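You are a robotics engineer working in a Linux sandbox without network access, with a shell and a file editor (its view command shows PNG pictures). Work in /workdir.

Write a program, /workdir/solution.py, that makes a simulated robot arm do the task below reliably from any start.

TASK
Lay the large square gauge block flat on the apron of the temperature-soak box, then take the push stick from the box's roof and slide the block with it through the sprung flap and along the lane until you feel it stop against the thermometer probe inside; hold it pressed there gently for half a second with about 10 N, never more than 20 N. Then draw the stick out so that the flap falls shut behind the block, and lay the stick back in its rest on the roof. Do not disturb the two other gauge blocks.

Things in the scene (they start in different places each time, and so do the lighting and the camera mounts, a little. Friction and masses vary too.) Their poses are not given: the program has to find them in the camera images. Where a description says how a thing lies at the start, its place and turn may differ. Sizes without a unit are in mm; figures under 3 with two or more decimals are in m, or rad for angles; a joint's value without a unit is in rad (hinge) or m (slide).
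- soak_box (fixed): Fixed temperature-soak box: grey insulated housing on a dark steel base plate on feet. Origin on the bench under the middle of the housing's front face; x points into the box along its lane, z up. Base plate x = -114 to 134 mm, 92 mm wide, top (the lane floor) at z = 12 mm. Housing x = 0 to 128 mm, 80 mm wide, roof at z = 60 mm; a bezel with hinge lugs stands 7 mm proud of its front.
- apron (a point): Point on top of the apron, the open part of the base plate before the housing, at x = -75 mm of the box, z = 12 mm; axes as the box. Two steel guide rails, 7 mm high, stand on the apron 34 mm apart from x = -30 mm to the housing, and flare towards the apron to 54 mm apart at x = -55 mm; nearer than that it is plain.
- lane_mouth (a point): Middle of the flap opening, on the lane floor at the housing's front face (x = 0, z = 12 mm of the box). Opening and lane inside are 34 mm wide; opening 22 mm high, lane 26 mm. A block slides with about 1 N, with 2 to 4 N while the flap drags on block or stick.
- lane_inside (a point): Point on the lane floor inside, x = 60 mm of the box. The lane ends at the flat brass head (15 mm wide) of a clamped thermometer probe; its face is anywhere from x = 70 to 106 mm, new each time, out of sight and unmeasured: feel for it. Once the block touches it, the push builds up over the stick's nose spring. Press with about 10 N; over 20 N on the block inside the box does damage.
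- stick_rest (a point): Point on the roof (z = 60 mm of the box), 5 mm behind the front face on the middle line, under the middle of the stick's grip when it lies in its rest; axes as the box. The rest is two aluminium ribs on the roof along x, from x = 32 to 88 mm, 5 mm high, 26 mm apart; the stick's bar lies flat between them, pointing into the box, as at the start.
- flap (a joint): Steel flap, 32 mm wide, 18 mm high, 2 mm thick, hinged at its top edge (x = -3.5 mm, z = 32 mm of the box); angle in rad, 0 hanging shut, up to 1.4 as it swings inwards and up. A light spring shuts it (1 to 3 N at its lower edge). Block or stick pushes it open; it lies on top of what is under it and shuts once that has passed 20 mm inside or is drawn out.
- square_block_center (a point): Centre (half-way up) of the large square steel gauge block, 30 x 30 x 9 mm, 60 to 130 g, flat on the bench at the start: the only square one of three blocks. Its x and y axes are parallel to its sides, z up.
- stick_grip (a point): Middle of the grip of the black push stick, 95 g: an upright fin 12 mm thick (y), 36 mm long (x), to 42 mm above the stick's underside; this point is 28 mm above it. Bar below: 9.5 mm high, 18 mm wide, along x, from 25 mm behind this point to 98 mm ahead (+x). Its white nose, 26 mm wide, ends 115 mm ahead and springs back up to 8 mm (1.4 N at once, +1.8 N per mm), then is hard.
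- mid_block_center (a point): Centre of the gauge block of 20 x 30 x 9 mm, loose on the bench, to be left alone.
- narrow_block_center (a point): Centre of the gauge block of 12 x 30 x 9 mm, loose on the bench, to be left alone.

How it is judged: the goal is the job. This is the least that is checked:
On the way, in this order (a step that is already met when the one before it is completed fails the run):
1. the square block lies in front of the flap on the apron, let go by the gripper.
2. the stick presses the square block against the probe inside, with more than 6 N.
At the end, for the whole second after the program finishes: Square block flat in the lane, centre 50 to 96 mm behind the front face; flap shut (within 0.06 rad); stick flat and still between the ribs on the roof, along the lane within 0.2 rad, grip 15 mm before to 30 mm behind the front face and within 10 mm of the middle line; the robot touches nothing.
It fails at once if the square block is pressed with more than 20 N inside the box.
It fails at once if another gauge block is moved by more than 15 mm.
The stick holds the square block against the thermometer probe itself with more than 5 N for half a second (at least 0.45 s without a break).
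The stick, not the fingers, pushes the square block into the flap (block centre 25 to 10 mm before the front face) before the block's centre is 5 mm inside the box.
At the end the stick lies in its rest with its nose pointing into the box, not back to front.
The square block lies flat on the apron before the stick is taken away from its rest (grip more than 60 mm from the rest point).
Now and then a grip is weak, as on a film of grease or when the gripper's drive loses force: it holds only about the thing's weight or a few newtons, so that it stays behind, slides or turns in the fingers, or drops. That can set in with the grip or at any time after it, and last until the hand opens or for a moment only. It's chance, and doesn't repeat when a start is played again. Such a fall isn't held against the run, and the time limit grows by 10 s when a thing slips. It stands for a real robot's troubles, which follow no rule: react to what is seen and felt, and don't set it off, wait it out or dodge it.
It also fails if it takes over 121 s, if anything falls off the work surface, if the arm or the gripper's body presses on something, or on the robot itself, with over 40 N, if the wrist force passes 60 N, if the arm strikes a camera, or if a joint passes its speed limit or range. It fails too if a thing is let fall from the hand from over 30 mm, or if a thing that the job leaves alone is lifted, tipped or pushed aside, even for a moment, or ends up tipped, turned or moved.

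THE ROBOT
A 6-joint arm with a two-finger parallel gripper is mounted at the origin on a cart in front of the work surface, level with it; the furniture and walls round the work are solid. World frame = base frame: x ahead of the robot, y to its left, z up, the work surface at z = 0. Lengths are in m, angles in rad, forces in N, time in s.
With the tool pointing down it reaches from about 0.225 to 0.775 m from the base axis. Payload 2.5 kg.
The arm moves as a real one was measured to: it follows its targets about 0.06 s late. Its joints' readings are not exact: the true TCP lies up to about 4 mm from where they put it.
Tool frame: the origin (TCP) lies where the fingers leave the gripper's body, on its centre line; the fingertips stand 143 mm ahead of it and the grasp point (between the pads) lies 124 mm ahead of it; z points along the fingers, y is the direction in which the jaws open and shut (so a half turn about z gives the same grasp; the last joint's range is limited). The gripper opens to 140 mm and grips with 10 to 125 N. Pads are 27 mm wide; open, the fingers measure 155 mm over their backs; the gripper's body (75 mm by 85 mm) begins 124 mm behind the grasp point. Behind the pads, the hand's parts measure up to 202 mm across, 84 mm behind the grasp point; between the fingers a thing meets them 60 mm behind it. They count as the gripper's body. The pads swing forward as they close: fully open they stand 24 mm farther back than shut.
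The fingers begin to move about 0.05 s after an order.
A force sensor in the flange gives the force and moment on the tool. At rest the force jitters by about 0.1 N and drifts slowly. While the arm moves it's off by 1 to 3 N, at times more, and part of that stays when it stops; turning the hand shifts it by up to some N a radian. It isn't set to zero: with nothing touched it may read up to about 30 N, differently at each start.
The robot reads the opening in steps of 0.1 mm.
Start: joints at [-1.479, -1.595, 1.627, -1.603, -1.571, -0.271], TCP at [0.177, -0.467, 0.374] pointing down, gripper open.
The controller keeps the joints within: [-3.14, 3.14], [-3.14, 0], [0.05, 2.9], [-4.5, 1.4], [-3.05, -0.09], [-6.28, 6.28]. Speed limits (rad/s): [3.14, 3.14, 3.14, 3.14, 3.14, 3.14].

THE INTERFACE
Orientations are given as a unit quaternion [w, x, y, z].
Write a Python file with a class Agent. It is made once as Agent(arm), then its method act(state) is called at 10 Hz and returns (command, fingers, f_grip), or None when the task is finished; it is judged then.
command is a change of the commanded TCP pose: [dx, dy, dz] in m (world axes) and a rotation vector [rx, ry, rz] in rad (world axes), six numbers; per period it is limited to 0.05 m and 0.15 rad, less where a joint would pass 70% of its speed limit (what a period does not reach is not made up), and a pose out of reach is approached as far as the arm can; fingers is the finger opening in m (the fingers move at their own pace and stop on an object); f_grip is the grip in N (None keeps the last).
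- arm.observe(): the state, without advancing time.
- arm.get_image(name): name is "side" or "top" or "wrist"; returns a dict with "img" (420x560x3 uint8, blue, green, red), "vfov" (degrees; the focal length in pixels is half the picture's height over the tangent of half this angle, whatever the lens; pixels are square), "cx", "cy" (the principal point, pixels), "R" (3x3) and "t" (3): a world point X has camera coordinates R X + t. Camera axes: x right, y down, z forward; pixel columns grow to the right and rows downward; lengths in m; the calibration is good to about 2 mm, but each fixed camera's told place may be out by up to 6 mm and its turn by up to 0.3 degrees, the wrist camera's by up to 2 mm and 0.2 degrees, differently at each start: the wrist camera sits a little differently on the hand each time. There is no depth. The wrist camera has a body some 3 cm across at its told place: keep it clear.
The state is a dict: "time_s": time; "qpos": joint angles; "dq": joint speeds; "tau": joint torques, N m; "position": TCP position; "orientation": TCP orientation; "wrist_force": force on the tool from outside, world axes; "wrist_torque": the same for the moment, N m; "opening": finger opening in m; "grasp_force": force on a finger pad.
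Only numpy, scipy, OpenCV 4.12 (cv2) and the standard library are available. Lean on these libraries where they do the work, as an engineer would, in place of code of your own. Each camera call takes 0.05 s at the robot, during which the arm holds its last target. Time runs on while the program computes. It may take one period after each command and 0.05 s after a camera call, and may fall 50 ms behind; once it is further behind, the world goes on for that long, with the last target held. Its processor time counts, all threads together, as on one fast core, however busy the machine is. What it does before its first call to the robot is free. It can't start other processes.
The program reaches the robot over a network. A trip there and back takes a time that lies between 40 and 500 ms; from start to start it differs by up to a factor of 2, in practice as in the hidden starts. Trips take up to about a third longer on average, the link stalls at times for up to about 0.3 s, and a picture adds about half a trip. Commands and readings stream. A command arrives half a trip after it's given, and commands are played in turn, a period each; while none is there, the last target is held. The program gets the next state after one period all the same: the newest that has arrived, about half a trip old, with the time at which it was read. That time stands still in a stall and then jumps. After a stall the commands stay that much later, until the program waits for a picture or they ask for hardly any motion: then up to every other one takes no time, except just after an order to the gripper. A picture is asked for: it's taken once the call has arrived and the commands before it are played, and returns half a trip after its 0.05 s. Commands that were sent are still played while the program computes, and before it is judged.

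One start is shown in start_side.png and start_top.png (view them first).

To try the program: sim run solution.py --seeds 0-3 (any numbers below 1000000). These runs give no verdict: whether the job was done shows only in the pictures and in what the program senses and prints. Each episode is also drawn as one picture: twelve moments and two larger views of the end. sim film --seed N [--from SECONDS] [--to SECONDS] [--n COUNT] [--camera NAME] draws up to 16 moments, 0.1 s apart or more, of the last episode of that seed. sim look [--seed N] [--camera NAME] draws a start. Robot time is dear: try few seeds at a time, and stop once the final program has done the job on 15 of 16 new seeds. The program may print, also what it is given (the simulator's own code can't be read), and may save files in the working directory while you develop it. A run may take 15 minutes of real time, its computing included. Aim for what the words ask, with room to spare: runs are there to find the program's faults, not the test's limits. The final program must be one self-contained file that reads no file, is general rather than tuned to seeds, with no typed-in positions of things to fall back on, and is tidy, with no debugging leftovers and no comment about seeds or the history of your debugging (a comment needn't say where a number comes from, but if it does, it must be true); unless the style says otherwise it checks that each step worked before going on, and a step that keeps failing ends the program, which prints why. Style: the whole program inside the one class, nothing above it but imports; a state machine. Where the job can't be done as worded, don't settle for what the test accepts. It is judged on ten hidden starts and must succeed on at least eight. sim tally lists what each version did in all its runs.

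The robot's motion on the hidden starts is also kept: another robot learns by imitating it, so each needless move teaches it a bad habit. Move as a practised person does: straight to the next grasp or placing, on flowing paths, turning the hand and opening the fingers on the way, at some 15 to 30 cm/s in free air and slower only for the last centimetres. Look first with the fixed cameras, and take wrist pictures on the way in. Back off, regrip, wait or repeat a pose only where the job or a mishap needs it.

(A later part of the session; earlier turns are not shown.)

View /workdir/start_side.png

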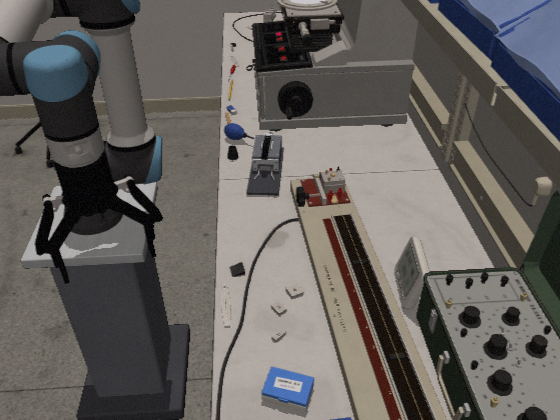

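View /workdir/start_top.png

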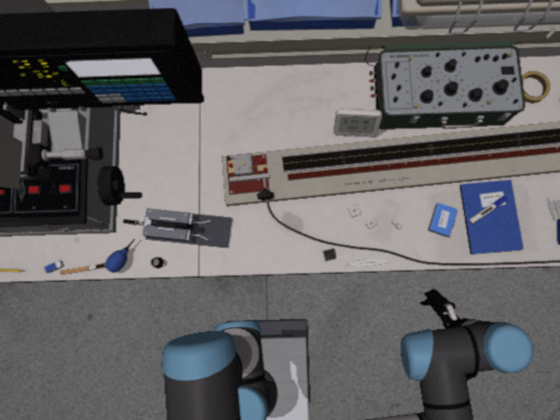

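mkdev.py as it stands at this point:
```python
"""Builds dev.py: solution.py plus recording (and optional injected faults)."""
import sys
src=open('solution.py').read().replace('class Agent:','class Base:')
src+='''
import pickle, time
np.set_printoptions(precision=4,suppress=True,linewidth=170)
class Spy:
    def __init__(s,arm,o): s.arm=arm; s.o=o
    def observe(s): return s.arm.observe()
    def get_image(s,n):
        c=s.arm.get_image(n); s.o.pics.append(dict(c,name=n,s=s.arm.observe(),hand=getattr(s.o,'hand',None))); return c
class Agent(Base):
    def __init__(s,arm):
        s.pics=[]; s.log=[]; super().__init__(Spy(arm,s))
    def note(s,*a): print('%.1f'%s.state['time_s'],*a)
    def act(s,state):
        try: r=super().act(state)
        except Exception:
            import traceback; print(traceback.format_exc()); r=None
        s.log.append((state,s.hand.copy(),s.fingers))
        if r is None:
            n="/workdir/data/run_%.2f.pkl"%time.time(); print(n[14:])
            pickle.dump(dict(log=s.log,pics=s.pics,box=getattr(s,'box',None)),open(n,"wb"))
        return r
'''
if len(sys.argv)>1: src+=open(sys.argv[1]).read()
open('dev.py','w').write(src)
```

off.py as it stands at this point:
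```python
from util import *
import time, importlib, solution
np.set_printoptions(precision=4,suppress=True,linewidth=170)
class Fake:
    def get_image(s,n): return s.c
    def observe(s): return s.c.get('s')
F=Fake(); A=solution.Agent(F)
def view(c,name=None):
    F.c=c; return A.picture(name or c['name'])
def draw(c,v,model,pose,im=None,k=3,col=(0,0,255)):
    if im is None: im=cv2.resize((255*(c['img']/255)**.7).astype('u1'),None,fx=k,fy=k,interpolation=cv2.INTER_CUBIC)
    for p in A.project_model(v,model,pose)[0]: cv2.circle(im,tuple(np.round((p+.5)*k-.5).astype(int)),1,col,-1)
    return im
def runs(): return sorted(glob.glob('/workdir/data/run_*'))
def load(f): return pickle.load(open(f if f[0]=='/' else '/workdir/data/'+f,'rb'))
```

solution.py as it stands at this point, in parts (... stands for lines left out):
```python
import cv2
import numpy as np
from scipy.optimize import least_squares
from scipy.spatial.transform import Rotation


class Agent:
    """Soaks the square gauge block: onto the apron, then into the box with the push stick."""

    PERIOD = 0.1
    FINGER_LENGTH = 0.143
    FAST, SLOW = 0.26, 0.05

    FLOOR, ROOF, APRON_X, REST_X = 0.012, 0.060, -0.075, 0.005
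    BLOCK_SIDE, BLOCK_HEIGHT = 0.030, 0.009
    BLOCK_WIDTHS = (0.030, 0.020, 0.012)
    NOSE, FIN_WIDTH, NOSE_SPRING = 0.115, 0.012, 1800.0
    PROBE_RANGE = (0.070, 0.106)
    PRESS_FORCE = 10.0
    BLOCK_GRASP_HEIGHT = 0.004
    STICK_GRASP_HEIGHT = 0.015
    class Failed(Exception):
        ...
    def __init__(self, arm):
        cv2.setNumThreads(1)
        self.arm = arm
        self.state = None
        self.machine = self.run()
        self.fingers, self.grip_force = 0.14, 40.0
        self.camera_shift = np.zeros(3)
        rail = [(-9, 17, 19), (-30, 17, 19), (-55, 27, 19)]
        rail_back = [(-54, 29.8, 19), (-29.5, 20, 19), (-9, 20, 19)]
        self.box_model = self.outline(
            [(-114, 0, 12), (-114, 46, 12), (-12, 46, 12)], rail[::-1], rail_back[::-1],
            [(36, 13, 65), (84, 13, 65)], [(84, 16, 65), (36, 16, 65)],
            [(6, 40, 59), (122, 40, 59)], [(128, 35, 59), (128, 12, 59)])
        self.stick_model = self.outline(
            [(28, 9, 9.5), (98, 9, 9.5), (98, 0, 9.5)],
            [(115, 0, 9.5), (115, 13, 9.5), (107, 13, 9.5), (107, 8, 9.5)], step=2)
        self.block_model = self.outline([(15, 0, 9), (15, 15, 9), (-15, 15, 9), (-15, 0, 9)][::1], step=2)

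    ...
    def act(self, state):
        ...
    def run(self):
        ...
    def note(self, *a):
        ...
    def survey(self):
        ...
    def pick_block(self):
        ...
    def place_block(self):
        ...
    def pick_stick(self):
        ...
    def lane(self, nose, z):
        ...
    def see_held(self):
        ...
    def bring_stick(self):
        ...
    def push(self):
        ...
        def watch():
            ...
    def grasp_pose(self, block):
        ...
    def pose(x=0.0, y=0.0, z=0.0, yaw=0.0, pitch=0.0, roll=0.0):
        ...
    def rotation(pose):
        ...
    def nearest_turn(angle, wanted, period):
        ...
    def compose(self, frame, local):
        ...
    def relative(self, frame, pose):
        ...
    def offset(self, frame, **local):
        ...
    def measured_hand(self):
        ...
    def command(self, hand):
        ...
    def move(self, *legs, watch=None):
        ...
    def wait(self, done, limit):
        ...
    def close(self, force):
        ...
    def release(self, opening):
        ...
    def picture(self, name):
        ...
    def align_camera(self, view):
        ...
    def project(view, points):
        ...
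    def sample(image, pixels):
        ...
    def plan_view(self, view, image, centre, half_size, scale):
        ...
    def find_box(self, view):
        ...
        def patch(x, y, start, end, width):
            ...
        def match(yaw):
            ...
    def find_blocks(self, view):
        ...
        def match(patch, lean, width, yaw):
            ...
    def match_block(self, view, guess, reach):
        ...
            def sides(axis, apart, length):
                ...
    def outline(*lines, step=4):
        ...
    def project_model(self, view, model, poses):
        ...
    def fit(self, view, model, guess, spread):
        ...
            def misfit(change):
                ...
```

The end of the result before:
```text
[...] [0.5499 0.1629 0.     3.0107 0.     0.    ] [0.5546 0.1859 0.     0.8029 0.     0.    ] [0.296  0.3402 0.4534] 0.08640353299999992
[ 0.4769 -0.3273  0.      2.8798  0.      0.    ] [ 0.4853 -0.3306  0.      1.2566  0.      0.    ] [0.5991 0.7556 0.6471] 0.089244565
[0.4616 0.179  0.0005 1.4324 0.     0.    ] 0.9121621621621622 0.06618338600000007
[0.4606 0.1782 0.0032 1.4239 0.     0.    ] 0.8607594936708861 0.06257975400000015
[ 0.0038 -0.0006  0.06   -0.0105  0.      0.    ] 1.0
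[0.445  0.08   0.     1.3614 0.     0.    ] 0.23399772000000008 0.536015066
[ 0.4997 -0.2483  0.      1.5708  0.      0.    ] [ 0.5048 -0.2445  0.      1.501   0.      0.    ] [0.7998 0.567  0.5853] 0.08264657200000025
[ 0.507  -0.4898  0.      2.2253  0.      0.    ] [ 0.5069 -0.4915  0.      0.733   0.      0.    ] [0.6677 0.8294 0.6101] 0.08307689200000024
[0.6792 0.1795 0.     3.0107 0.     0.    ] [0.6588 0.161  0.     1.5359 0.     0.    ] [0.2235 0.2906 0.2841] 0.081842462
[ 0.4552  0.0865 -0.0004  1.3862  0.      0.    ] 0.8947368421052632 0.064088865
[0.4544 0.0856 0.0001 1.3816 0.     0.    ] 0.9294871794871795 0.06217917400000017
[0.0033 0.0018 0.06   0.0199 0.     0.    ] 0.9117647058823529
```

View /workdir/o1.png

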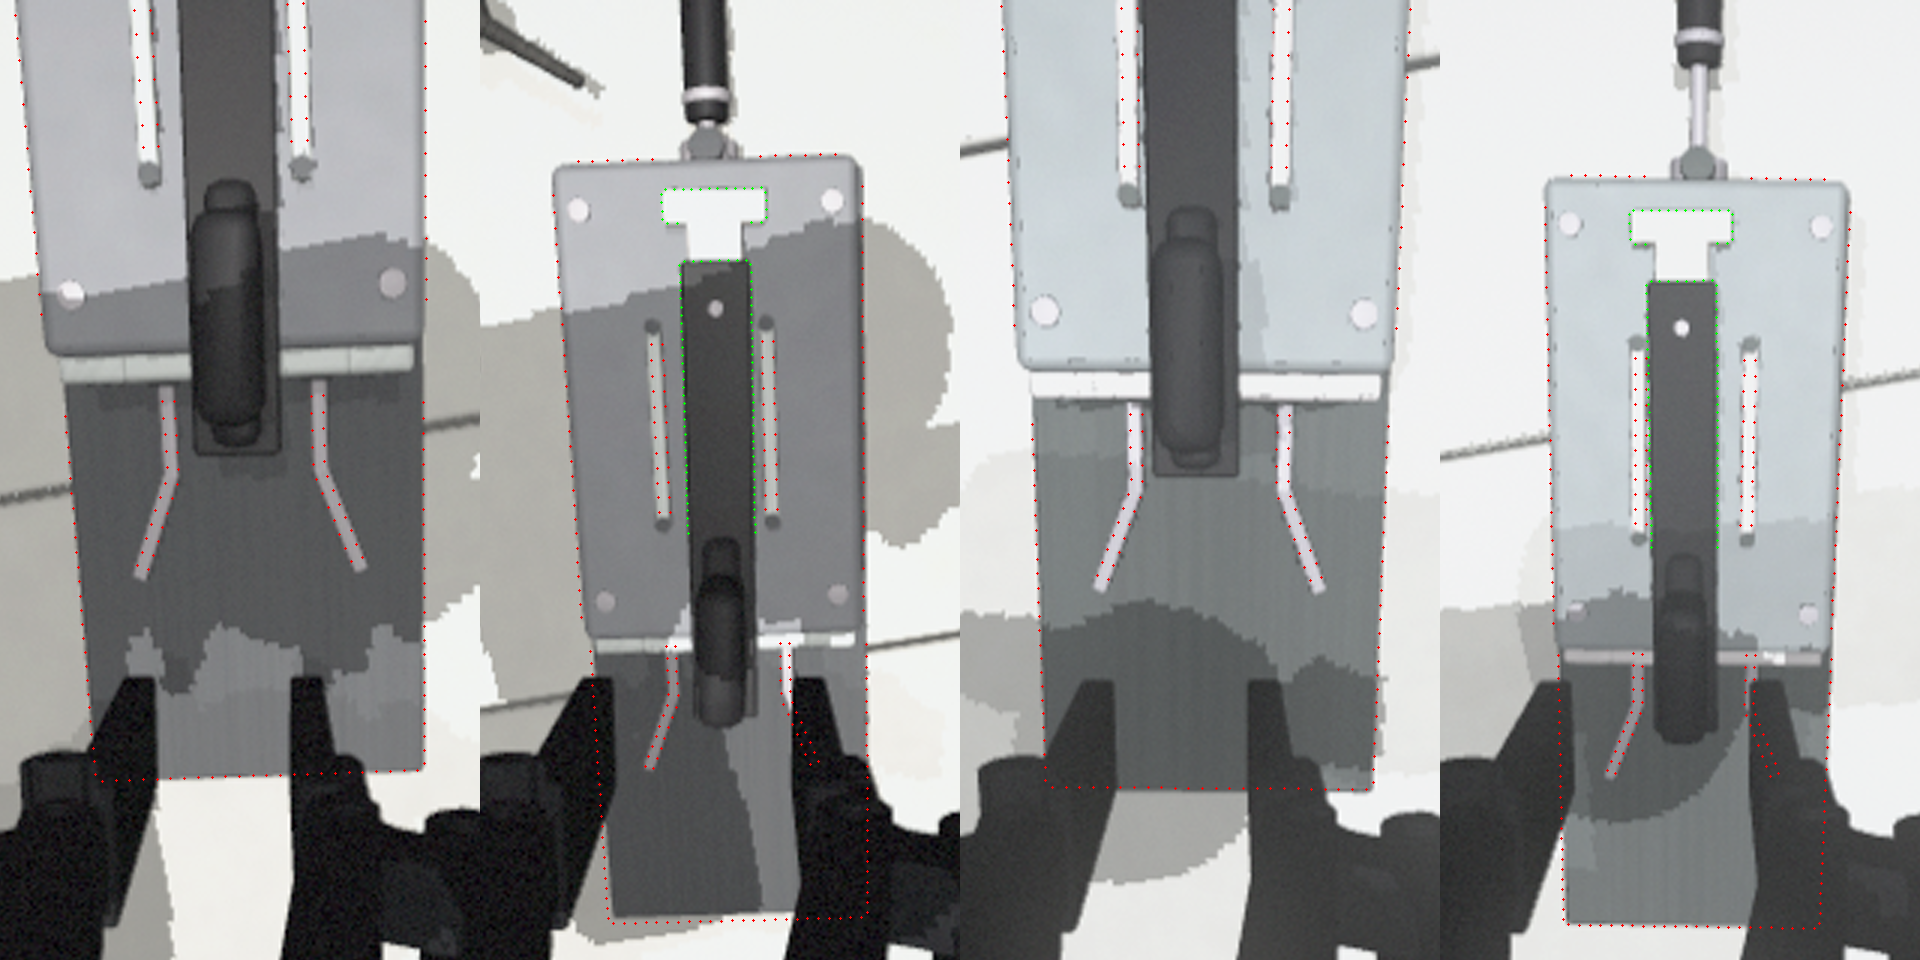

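```bash
cd /workdir; sed -i 's/(6, 40, 59), (122, 40, 59)\], \[(128, 35, 59), (128, 12, 59)/(6, 40, 57), (122, 40, 57)], [(128, 35, 57), (128, 12, 57)/' solution.py; python3 mkdev.py; sim run dev.py --seeds 4-5
```

```text
seed 4: stopped at 18.29 s: the force at the wrist passed 60 N (18.29 s, 1.01 s of it while the program computed)
  peaks (forces smoothed over 0.04 s; joint_speed as a share of its limit): {'wrist_N': 60.13, 'joint_speed': 0.27}
  printed:
    0.0 survey
    1.1 [0.445  0.08   0.     1.3614 0.     0.    ] [array([ 0.4998, -0.2483,  0.    ,  1.5708,  0.    ,  0.    ]), array([ 0.5069, -0.4897,  0.    ,  2.3562,  0.    ,  0.    ]), array([0.6793, 0.1796, 0.    , 3.0107, 0.    , 0.    ]), array([ 0.3727, -0.2117,  0.    ,  1.9635,  0.    ,  0.    ]), array([0.7277, 0.1562, 0.    , 2.8798, 0.    , 0.    ])]
    1.1 pick_block
    4.3 [ 0.5041 -0.2448  0.      1.5359  0.      0.    ] [0.7479 0.6347 0.6914]
    5.9 place_block
    8.4 [0.4551 0.0863 0.0009 1.3864 0.     0.    ] 0.9393939393939394
    9.9 pick_stick
    11.5 [0.4554 0.0886 0.0051 1.3834 0.     0.    ] 0.8647058823529412 [-0.0002  0.0021  0.06    0.0162  0.      0.    ] 0.8725490196078431
    13.1 bring_stick
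    14.2 [ 0.0008 -0.0005 -0.015   0.0081  0.132   0.    ] 1.0
    16.4 [ 0.0072 -0.0003 -0.015   0.0064  0.0281 -0.    ] 1.0
    16.4 push
seed 5: stopped at 16.87 s: the force at the wrist passed 60 N (16.87 s, 0.99 s of it while the program computed)
  peaks (forces smoothed over 0.04 s; joint_speed as a share of its limit): {'wrist_N': 60.78, 'joint_speed': 0.21}
  printed:
    0.0 survey
    0.8 [0.46   0.175  0.     1.4312 0.     0.    ] [array([ 0.49  , -0.4639,  0.    ,  2.8798,  0.    ,  0.    ]), array([0.5509, 0.163 , 0.    , 3.0107, 0.    , 0.    ]), array([ 0.4773, -0.3271,  0.    ,  2.8798,  0.    ,  0.    ]), array([0.6775, 0.1928, 0.    , 3.0107, 0.    , 0.    ]), array([ 0.3732, -0.2062,  0.    ,  1.9635,  0.    ,  0.    ])]
    0.8 pick_block
    3.4 [ 0.4956 -0.4662  0.      1.2915  0.      0.    ] [0.8443 0.681  0.7059]
    4.9 place_block
    8.1 [0.4615 0.1795 0.0017 1.4337 0.     0.    ] 0.9104477611940298
    9.4 pick_stick
    10.8 [0.4616 0.1825 0.0063 1.4291 0.     0.    ] 0.8414634146341463 [-0.0007 -0.0003  0.06   -0.0153  0.      0.    ] 0.9705882352941176
    12.2 bring_stick
    13.2 [ 0.0002 -0.0008 -0.015   0.0031  0.1169  0.    ] 1.0
    15.1 [ 0.0073 -0.0008 -0.015   0.0031  0.0285 -0.    ] 1.0
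    15.1 push
seed 4 drawn, picture: /workdir/pics/film_16_4.png
seed 5 drawn, picture: /workdir/pics/film_16_5.png
2 run
```

View /workdir/pics/film_16_4.png

```bash
cd /workdir; ls data; sim film --seed 4 --from 12.5 --to 18.3 --n 12 --camera wrist
```

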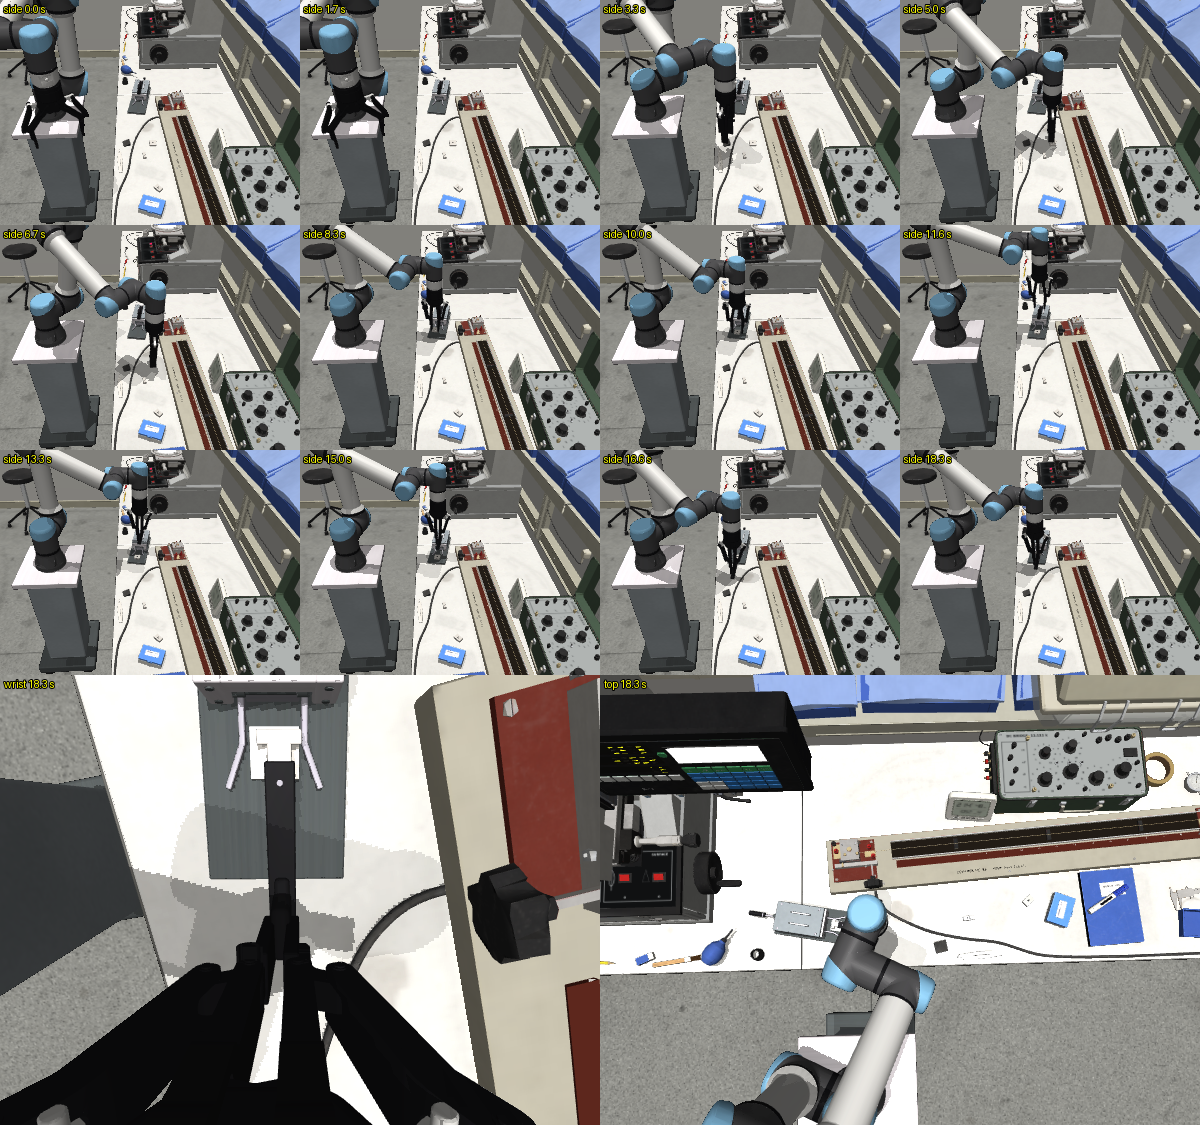

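```text
ex_1799221566.250.pkl
ex_1799221566.997.pkl
start_1799221440.669.pkl
start_1799221441.329.pkl
start_1799221461.033.pkl
start_1799221461.119.pkl
start_1799221462.860.pkl
start_1799221463.181.pkl
start_1799221466.315.pkl
start_1799221466.779.pkl
start_1799221468.438.pkl
start_1799221469.048.pkl
start_1799221470.471.pkl
start_1799221471.046.pkl
picture: /workdir/pics/part_0_4.png
```

View /workdir/pics/part_0_4.png

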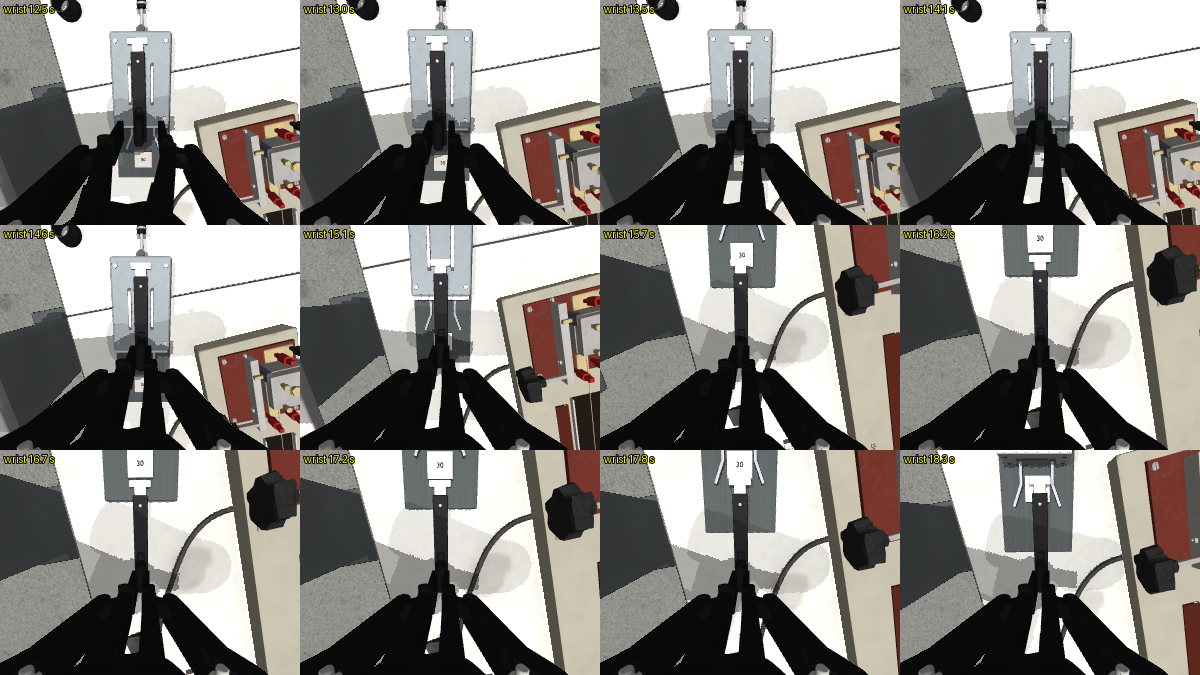

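```bash
cd /workdir; cat > mkdev.py <<'E'
"""Builds dev.py: solution.py plus recording (and optional injected faults)."""
import sys
src=open('solution.py').read().replace('class Agent:','class Base:').replace('Agent.','Base.')
src+='''
import pickle, time
np.set_printoptions(precision=4,suppress=True,linewidth=170)
class Spy:
    def __init__(s,arm,o): s.arm=arm; s.o=o
    def observe(s): return s.arm.observe()
    def get_image(s,n):
        c=s.arm.get_image(n); s.o.put('pic',dict(c,name=n,s=s.arm.observe(),hand=getattr(s.o,'hand',None))); return c
class Agent(Base):
    def __init__(s,arm):
        n="/workdir/data/run_%.2f.pkl"%time.time(); print(n[14:]); s.f=open(n,'wb'); super().__init__(Spy(arm,s))
    def put(s,*a): pickle.dump(a,s.f); s.f.flush()
    def note(s,*a): print('%.1f'%s.state['time_s'],*a)
    def act(s,state):
        try: r=super().act(state)
        except Exception:
            import traceback; print(traceback.format_exc()); r=None
        s.put('log',(state,s.hand.copy(),s.fingers,getattr(s,'box',None)))
        return r
'''
if len(sys.argv)>1: src+=open(sys.argv[1]).read()
open('dev.py','w').write(src)
E
cat >> off.py <<'E'
def load(f):
    h=open(f if f[0]=='/' else '/workdir/data/'+f,'rb'); d={'pic':[],'log':[]}
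    while True:
        try: k,v=pickle.load(h)
        except EOFError: return d
        d[k].append(v)
def table(d,t0,t1):
    box=d['log'][-1][3]; ref=None
    for s,h,fi,b in d['log']:
        if t0<=s['time_s']<=t1:
            A.state=s; R=A.rotation(box).inv(); f=R.apply(s['wrist_force']); m=R.apply(s['wrist_torque'])
            if ref is None: ref=f,m
            print('%5.2f cmd %7.1f %6.1f %6.1f  at %7.1f %6.1f %6.1f  F %5.1f %5.1f %5.1f  M %5.2f %5.2f %5.2f  op %5.1f/%3.0f g %4.1f'%(s['time_s'],*A.relative(box,h)[:3]*1e3,*A.relative(box,A.measured_hand())[:3]*1e3,*(f-ref[0]),*(m-ref[1]),s['opening']*1e3,fi*1e3,s['grasp_force']))
def sheet(d,name='o1.png',crop=(slice(0,340),slice(150,390)),k=1.6,t0=0):
    ims=[]
    for c in d['pic']:
        if c['name']=='wrist' and c['s']['time_s']>=t0:
            im=cv2.resize((255*(c['img'][crop]/255)**.7).astype('u1'),None,fx=k,fy=k,interpolation=cv2.INTER_CUBIC)
            cv2.putText(im,'%.1f'%c['s']['time_s'],(4,20),0,.7,(0,0,255),2); ims.append(im)
    ims+=[ims[0]*0]*(-len(ims)%5)
    cv2.imwrite(name,np.vstack([np.hstack(ims[i:i+5]) for i in range(0,len(ims),5)]))
E
cat > x1.py <<'E'
def bring(self):
    yield from self.wait(lambda:False,.3); self.see_held()
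    yield from self.move((self.offset(self.hand, z=0.012), 0.06)); self.see_held()
    yield from self.wait(lambda:False,.3); self.see_held()
    yield from self.move((self.offset(self.hand, z=0.03), 0.06)); self.see_held()
    yield from self.move((self.offset(self.hand, x=-0.15), 0.2)); self.see_held(); self.picture('side')
Agent.bring_stick=bring
E
python3 mkdev.py x1.py; sim run dev.py --seeds 5; python3 -c "
from off import *
d=load(runs()[-1]); table(d,11,30); sheet(d)"
```

View /workdir/o1.png

```text
seed 5: ran (19.1 s, 1.02 s of it while the program computed)
  peaks (forces smoothed over 0.04 s; joint_speed as a share of its limit): {'wrist_N': 4.94, 'joint_speed': 0.21}
  printed:
    run_1799221941.27.pkl
    0.0 survey
    0.8 [0.46   0.175  0.     1.4312 0.     0.    ] [array([ 0.49  , -0.4639,  0.    ,  2.8798,  0.    ,  0.    ]), array([0.5495, 0.163 , 0.    , 3.0107, 0.    , 0.    ]), array([ 0.477 , -0.3272,  0.    ,  2.8798,  0.    ,  0.    ]), array([0.6777, 0.1924, 0.    , 3.0107, 0.    , 0.    ]), array([ 0.3716, -0.207 ,  0.    ,  2.0944,  0.    ,  0.    ])]
    0.8 pick_block
    3.5 [ 0.4962 -0.4663  0.      1.2915  0.      0.    ] [0.8681 0.7025 0.7066]
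    5.0 place_block
    8.2 [0.4615 0.1795 0.0017 1.4336 0.     0.    ] 0.9104477611940298
    9.4 pick_stick
    10.8 [0.4616 0.1825 0.0063 1.4292 0.     0.    ] 0.8414634146341463 [-0.0007 -0.0003  0.06   -0.0152  0.      0.    ] 0.9705882352941176
    12.3 bring
    13.0 [ 0.0006 -0.0004 -0.015  -0.0012  0.0097 -0.    ] 1.0
    13.9 [ 0.0006 -0.0004 -0.015  -0.0018  0.008   0.    ] 1.0
    14.6 [ 0.0006 -0.0004 -0.015  -0.0016  0.0078  0.    ] 1.0
    15.9 [ 0.0006 -0.0004 -0.015  -0.0025  0.0065  0.    ] 0.8823529411764706
    17.4 [ 0.0009 -0.0004 -0.015  -0.0021  0.0062  0.    ] 1.0
seed 5 drawn, picture: /workdir/pics/film_17_5.png
1 run
11.03 cmd     1.6   -0.2  113.8  at     2.0   -0.3  118.0  F   0.0   0.0   0.0  M  0.00  0.00  0.00  op  44.0/ 44 g  0.0
11.13 cmd     0.7   -0.2  104.5  at     2.0   -0.3  118.0  F   0.0  -0.5   0.0  M -0.00  0.00 -0.00  op  44.0/ 44 g  0.0
11.22 cmd    -0.2   -0.1   93.8  at     2.0   -0.3  117.8  F  -0.1  -0.7  -0.3  M -0.01 -0.00  0.01  op  44.0/ 44 g  0.0
11.33 cmd    -0.6   -0.0   86.1  at     1.8   -0.4  115.4  F  -0.0  -1.0  -0.4  M -0.04 -0.03 -0.00  op  44.0/ 44 g  0.0
11.43 cmd    -0.7   -0.0   80.7  at     1.2   -0.4  109.1  F   0.1   0.3   0.7  M -0.00 -0.04 -0.01  op  44.0/ 44 g  0.0
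11.53 cmd    -0.7   -0.0   76.7  at     0.2   -0.2   98.9  F   0.3  -0.5   0.1  M  0.00 -0.04 -0.02  op  44.0/ 44 g  0.0
11.63 cmd    -0.7   -0.0   75.2  at    -0.5    0.1   89.6  F   1.0  -0.6   0.1  M  0.01 -0.03 -0.02  op  44.0/ 44 g  0.0
11.73 cmd    -0.7   -0.0   75.0  at    -0.7    0.1   83.1  F   0.1  -0.1  -0.3  M  0.02 -0.00 -0.02  op  44.0/ 44 g  0.0
11.83 cmd    -0.7   -0.0   75.0  at    -0.7    0.1   78.5  F   0.3   0.1  -0.2  M  0.02 -0.03 -0.02  op  44.0/  0 g  0.0
11.93 cmd    -0.7   -0.0   75.0  at    -0.7    0.1   75.8  F   0.1  -0.3  -0.5  M -0.00 -0.03 -0.02  op  44.0/  0 g  0.0
12.03 cmd    -0.7   -0.0   75.0  at    -0.7    0.1   75.0  F   0.3  -0.4  -0.0  M -0.00 -0.03 -0.02  op  44.0/  0 g  0.0
12.13 cmd    -0.7   -0.0   75.0  at    -0.7    0.0   75.0  F   0.2  -0.5  -0.3  M  0.00 -0.03 -0.02  op  34.1/  0 g  0.0
12.22 cmd    -0.7   -0.0   75.0  at    -0.7    0.0   75.0  F   0.4  -0.8   2.4  M -0.65 -0.11 -0.17  op  11.4/  0 g 10.6
12.33 cmd    -0.7   -0.0   75.0  at    -0.6   -0.3   75.3  F   0.1  -0.3   3.1  M -0.09 -0.02 -0.01  op   8.8/  0 g 79.1
12.43 cmd    -0.7   -0.0   75.0  at    -0.6   -0.3   75.3  F   0.3  -0.5   2.9  M -0.10 -0.01 -0.01  op   8.8/  0 g 79.1
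12.53 cmd    -0.7   -0.0   75.0  at    -0.6   -0.3   75.3  F   0.0  -0.5   3.0  M -0.10 -0.02 -0.01  op   8.8/  0 g 79.1
12.62 cmd    -0.7   -0.0   75.2  at    -0.6   -0.3   75.3  F   0.1  -0.5   3.0  M -0.09 -0.02 -0.01  op   8.8/  0 g 79.1
13.08 cmd    -0.7   -0.0   76.9  at    -0.6   -0.3   75.3  F   0.2  -0.7   3.0  M -0.09 -0.01 -0.01  op   8.8/  0 g 79.1
13.18 cmd    -0.7   -0.0   81.0  at    -0.6   -0.3   75.3  F  -0.0  -0.6   2.7  M -0.09 -0.02 -0.01  op   8.8/  0 g 79.1
13.28 cmd    -0.7   -0.0   85.1  at    -0.6   -0.2   75.3  F   0.1  -0.8   0.8  M -0.14 -0.03 -0.01  op   8.8/  0 g 79.0
13.38 cmd    -0.7   -0.0   86.8  at    -0.7    0.1   75.8  F  -0.0  -0.1  -1.8  M -0.00  0.02 -0.01  op   8.8/  0 g 78.7
13.47 cmd    -0.7   -0.0   87.0  at    -0.8    0.2   77.9  F   0.2  -0.3  -1.4  M -0.01  0.03 -0.01  op   8.8/  0 g 78.7
13.58 cmd    -0.7   -0.0   87.0  at    -0.7    0.1   82.4  F   0.5  -0.2  -1.6  M -0.01 -0.00 -0.01  op   8.8/  0 g 78.7
14.04 cmd    -0.7   -0.0   87.0  at    -0.7    0.1   86.9  F   0.1  -0.5  -1.7  M -0.04  0.01  0.00  op   8.8/  0 g 78.7
14.12 cmd    -0.7   -0.0   87.0  at    -0.7    0.1   86.9  F   0.2  -0.4  -1.9  M -0.03  0.01 -0.00  op   8.8/  0 g 78.7
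14.23 cmd    -0.7   -0.0   87.2  at    -0.7    0.1   86.9  F   0.3  -0.7  -1.6  M -0.03  0.02 -0.01  op   8.8/  0 g 78.7
14.68 cmd    -0.7   -0.0   88.9  at    -0.7    0.1   86.9  F   0.1  -0.5  -1.6  M -0.04  0.01 -0.01  op   8.8/  0 g 78.7
14.78 cmd    -0.7   -0.0   93.2  at    -0.7    0.1   86.9  F   0.1  -0.4  -1.7  M -0.03  0.01 -0.00  op   8.8/  0 g 78.7
14.88 cmd    -0.7   -0.0   99.0  at    -0.7    0.1   87.0  F   0.5  -0.6  -1.8  M -0.02  0.01  0.00  op   8.8/  0 g 78.7
14.98 cmd    -0.7   -0.0  105.0  at    -0.7    0.1   87.7  F   0.4  -0.4  -1.7  M -0.00  0.02 -0.01  op   8.8/  0 g 78.7
15.08 cmd    -0.7   -0.0  110.8  at    -0.8    0.2   90.3  F   1.0  -0.4  -2.2  M -0.00 -0.00 -0.02  op   8.8/  0 g 78.7
15.18 cmd    -0.7   -0.0  115.1  at    -0.7    0.2   95.2  F   0.6   0.4  -1.5  M  0.01 -0.00 -0.03  op   8.8/  0 g 78.7
15.26 cmd    -0.7   -0.0  116.8  at    -0.7    0.1   99.6  F   0.5   0.4  -1.7  M -0.01 -0.01 -0.03  op   8.8/  0 g 78.7
15.38 cmd    -0.7   -0.0  117.0  at    -0.7    0.0  106.6  F   0.5  -0.6  -2.1  M -0.03 -0.00 -0.01  op   8.8/  0 g 78.7
15.48 cmd    -1.4   -0.0  117.0  at    -0.6   -0.2  110.9  F   0.7  -0.2  -1.2  M -0.02  0.00 -0.02  op   8.8/  0 g 78.7
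16.02 cmd    -7.8   -0.0  117.0  at    -0.7    0.1  116.9  F   0.2  -0.5  -1.6  M -0.00  0.01 -0.02  op   8.8/  0 g 78.7
16.12 cmd   -23.8   -0.0  117.0  at    -0.7    0.1  116.9  F   0.3  -0.0  -1.5  M  0.00  0.01 -0.02  op   8.8/  0 g 78.7
16.22 cmd   -44.3   -0.0  117.0  at    -1.1    0.1  116.9  F   0.3  -0.5  -1.7  M -0.01 -0.01 -0.02  op   8.8/  0 g 78.7
16.32 cmd   -65.2   -0.0  117.0  at    -4.8    0.1  116.9  F   0.4  -0.4  -1.4  M -0.00 -0.03 -0.02  op   8.8/  0 g 78.7
16.41 cmd   -86.1   -0.0  117.0  at   -13.8    0.1  116.9  F   0.7  -0.3  -0.9  M -0.01 -0.12 -0.02  op   8.8/  0 g 78.7
16.52 cmd  -107.1   -0.0  117.0  at   -33.0   -0.0  116.9  F   0.6  -0.5  -1.0  M -0.02 -0.02 -0.01  op   8.8/  0 g 78.7
16.62 cmd  -127.6   -0.0  117.0  at   -53.8   -0.0  116.9  F   0.5  -0.3  -1.9  M -0.01  0.00 -0.03  op   8.8/  0 g 78.7
16.72 cmd  -143.6   -0.0  117.0  at   -74.7   -0.0  116.9  F   0.6  -0.4  -1.4  M -0.01  0.01 -0.02  op   8.8/  0 g 78.7
16.82 cmd  -150.0   -0.0  117.0  at   -95.7   -0.1  117.0  F   0.3   0.6  -0.6  M  0.04  0.03 -0.03  op   8.8/  0 g 78.7
16.92 cmd  -150.7   -0.0  117.0  at  -116.4   -0.1  117.0  F  -0.2  -0.7  -1.5  M -0.05  0.02 -0.01  op   8.8/  0 g 78.7
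17.02 cmd  -150.7   -0.0  117.0  at  -134.9   -0.0  116.9  F   0.7  -0.4  -0.3  M -0.01  0.07 -0.01  op   8.8/  0 g 78.7
```

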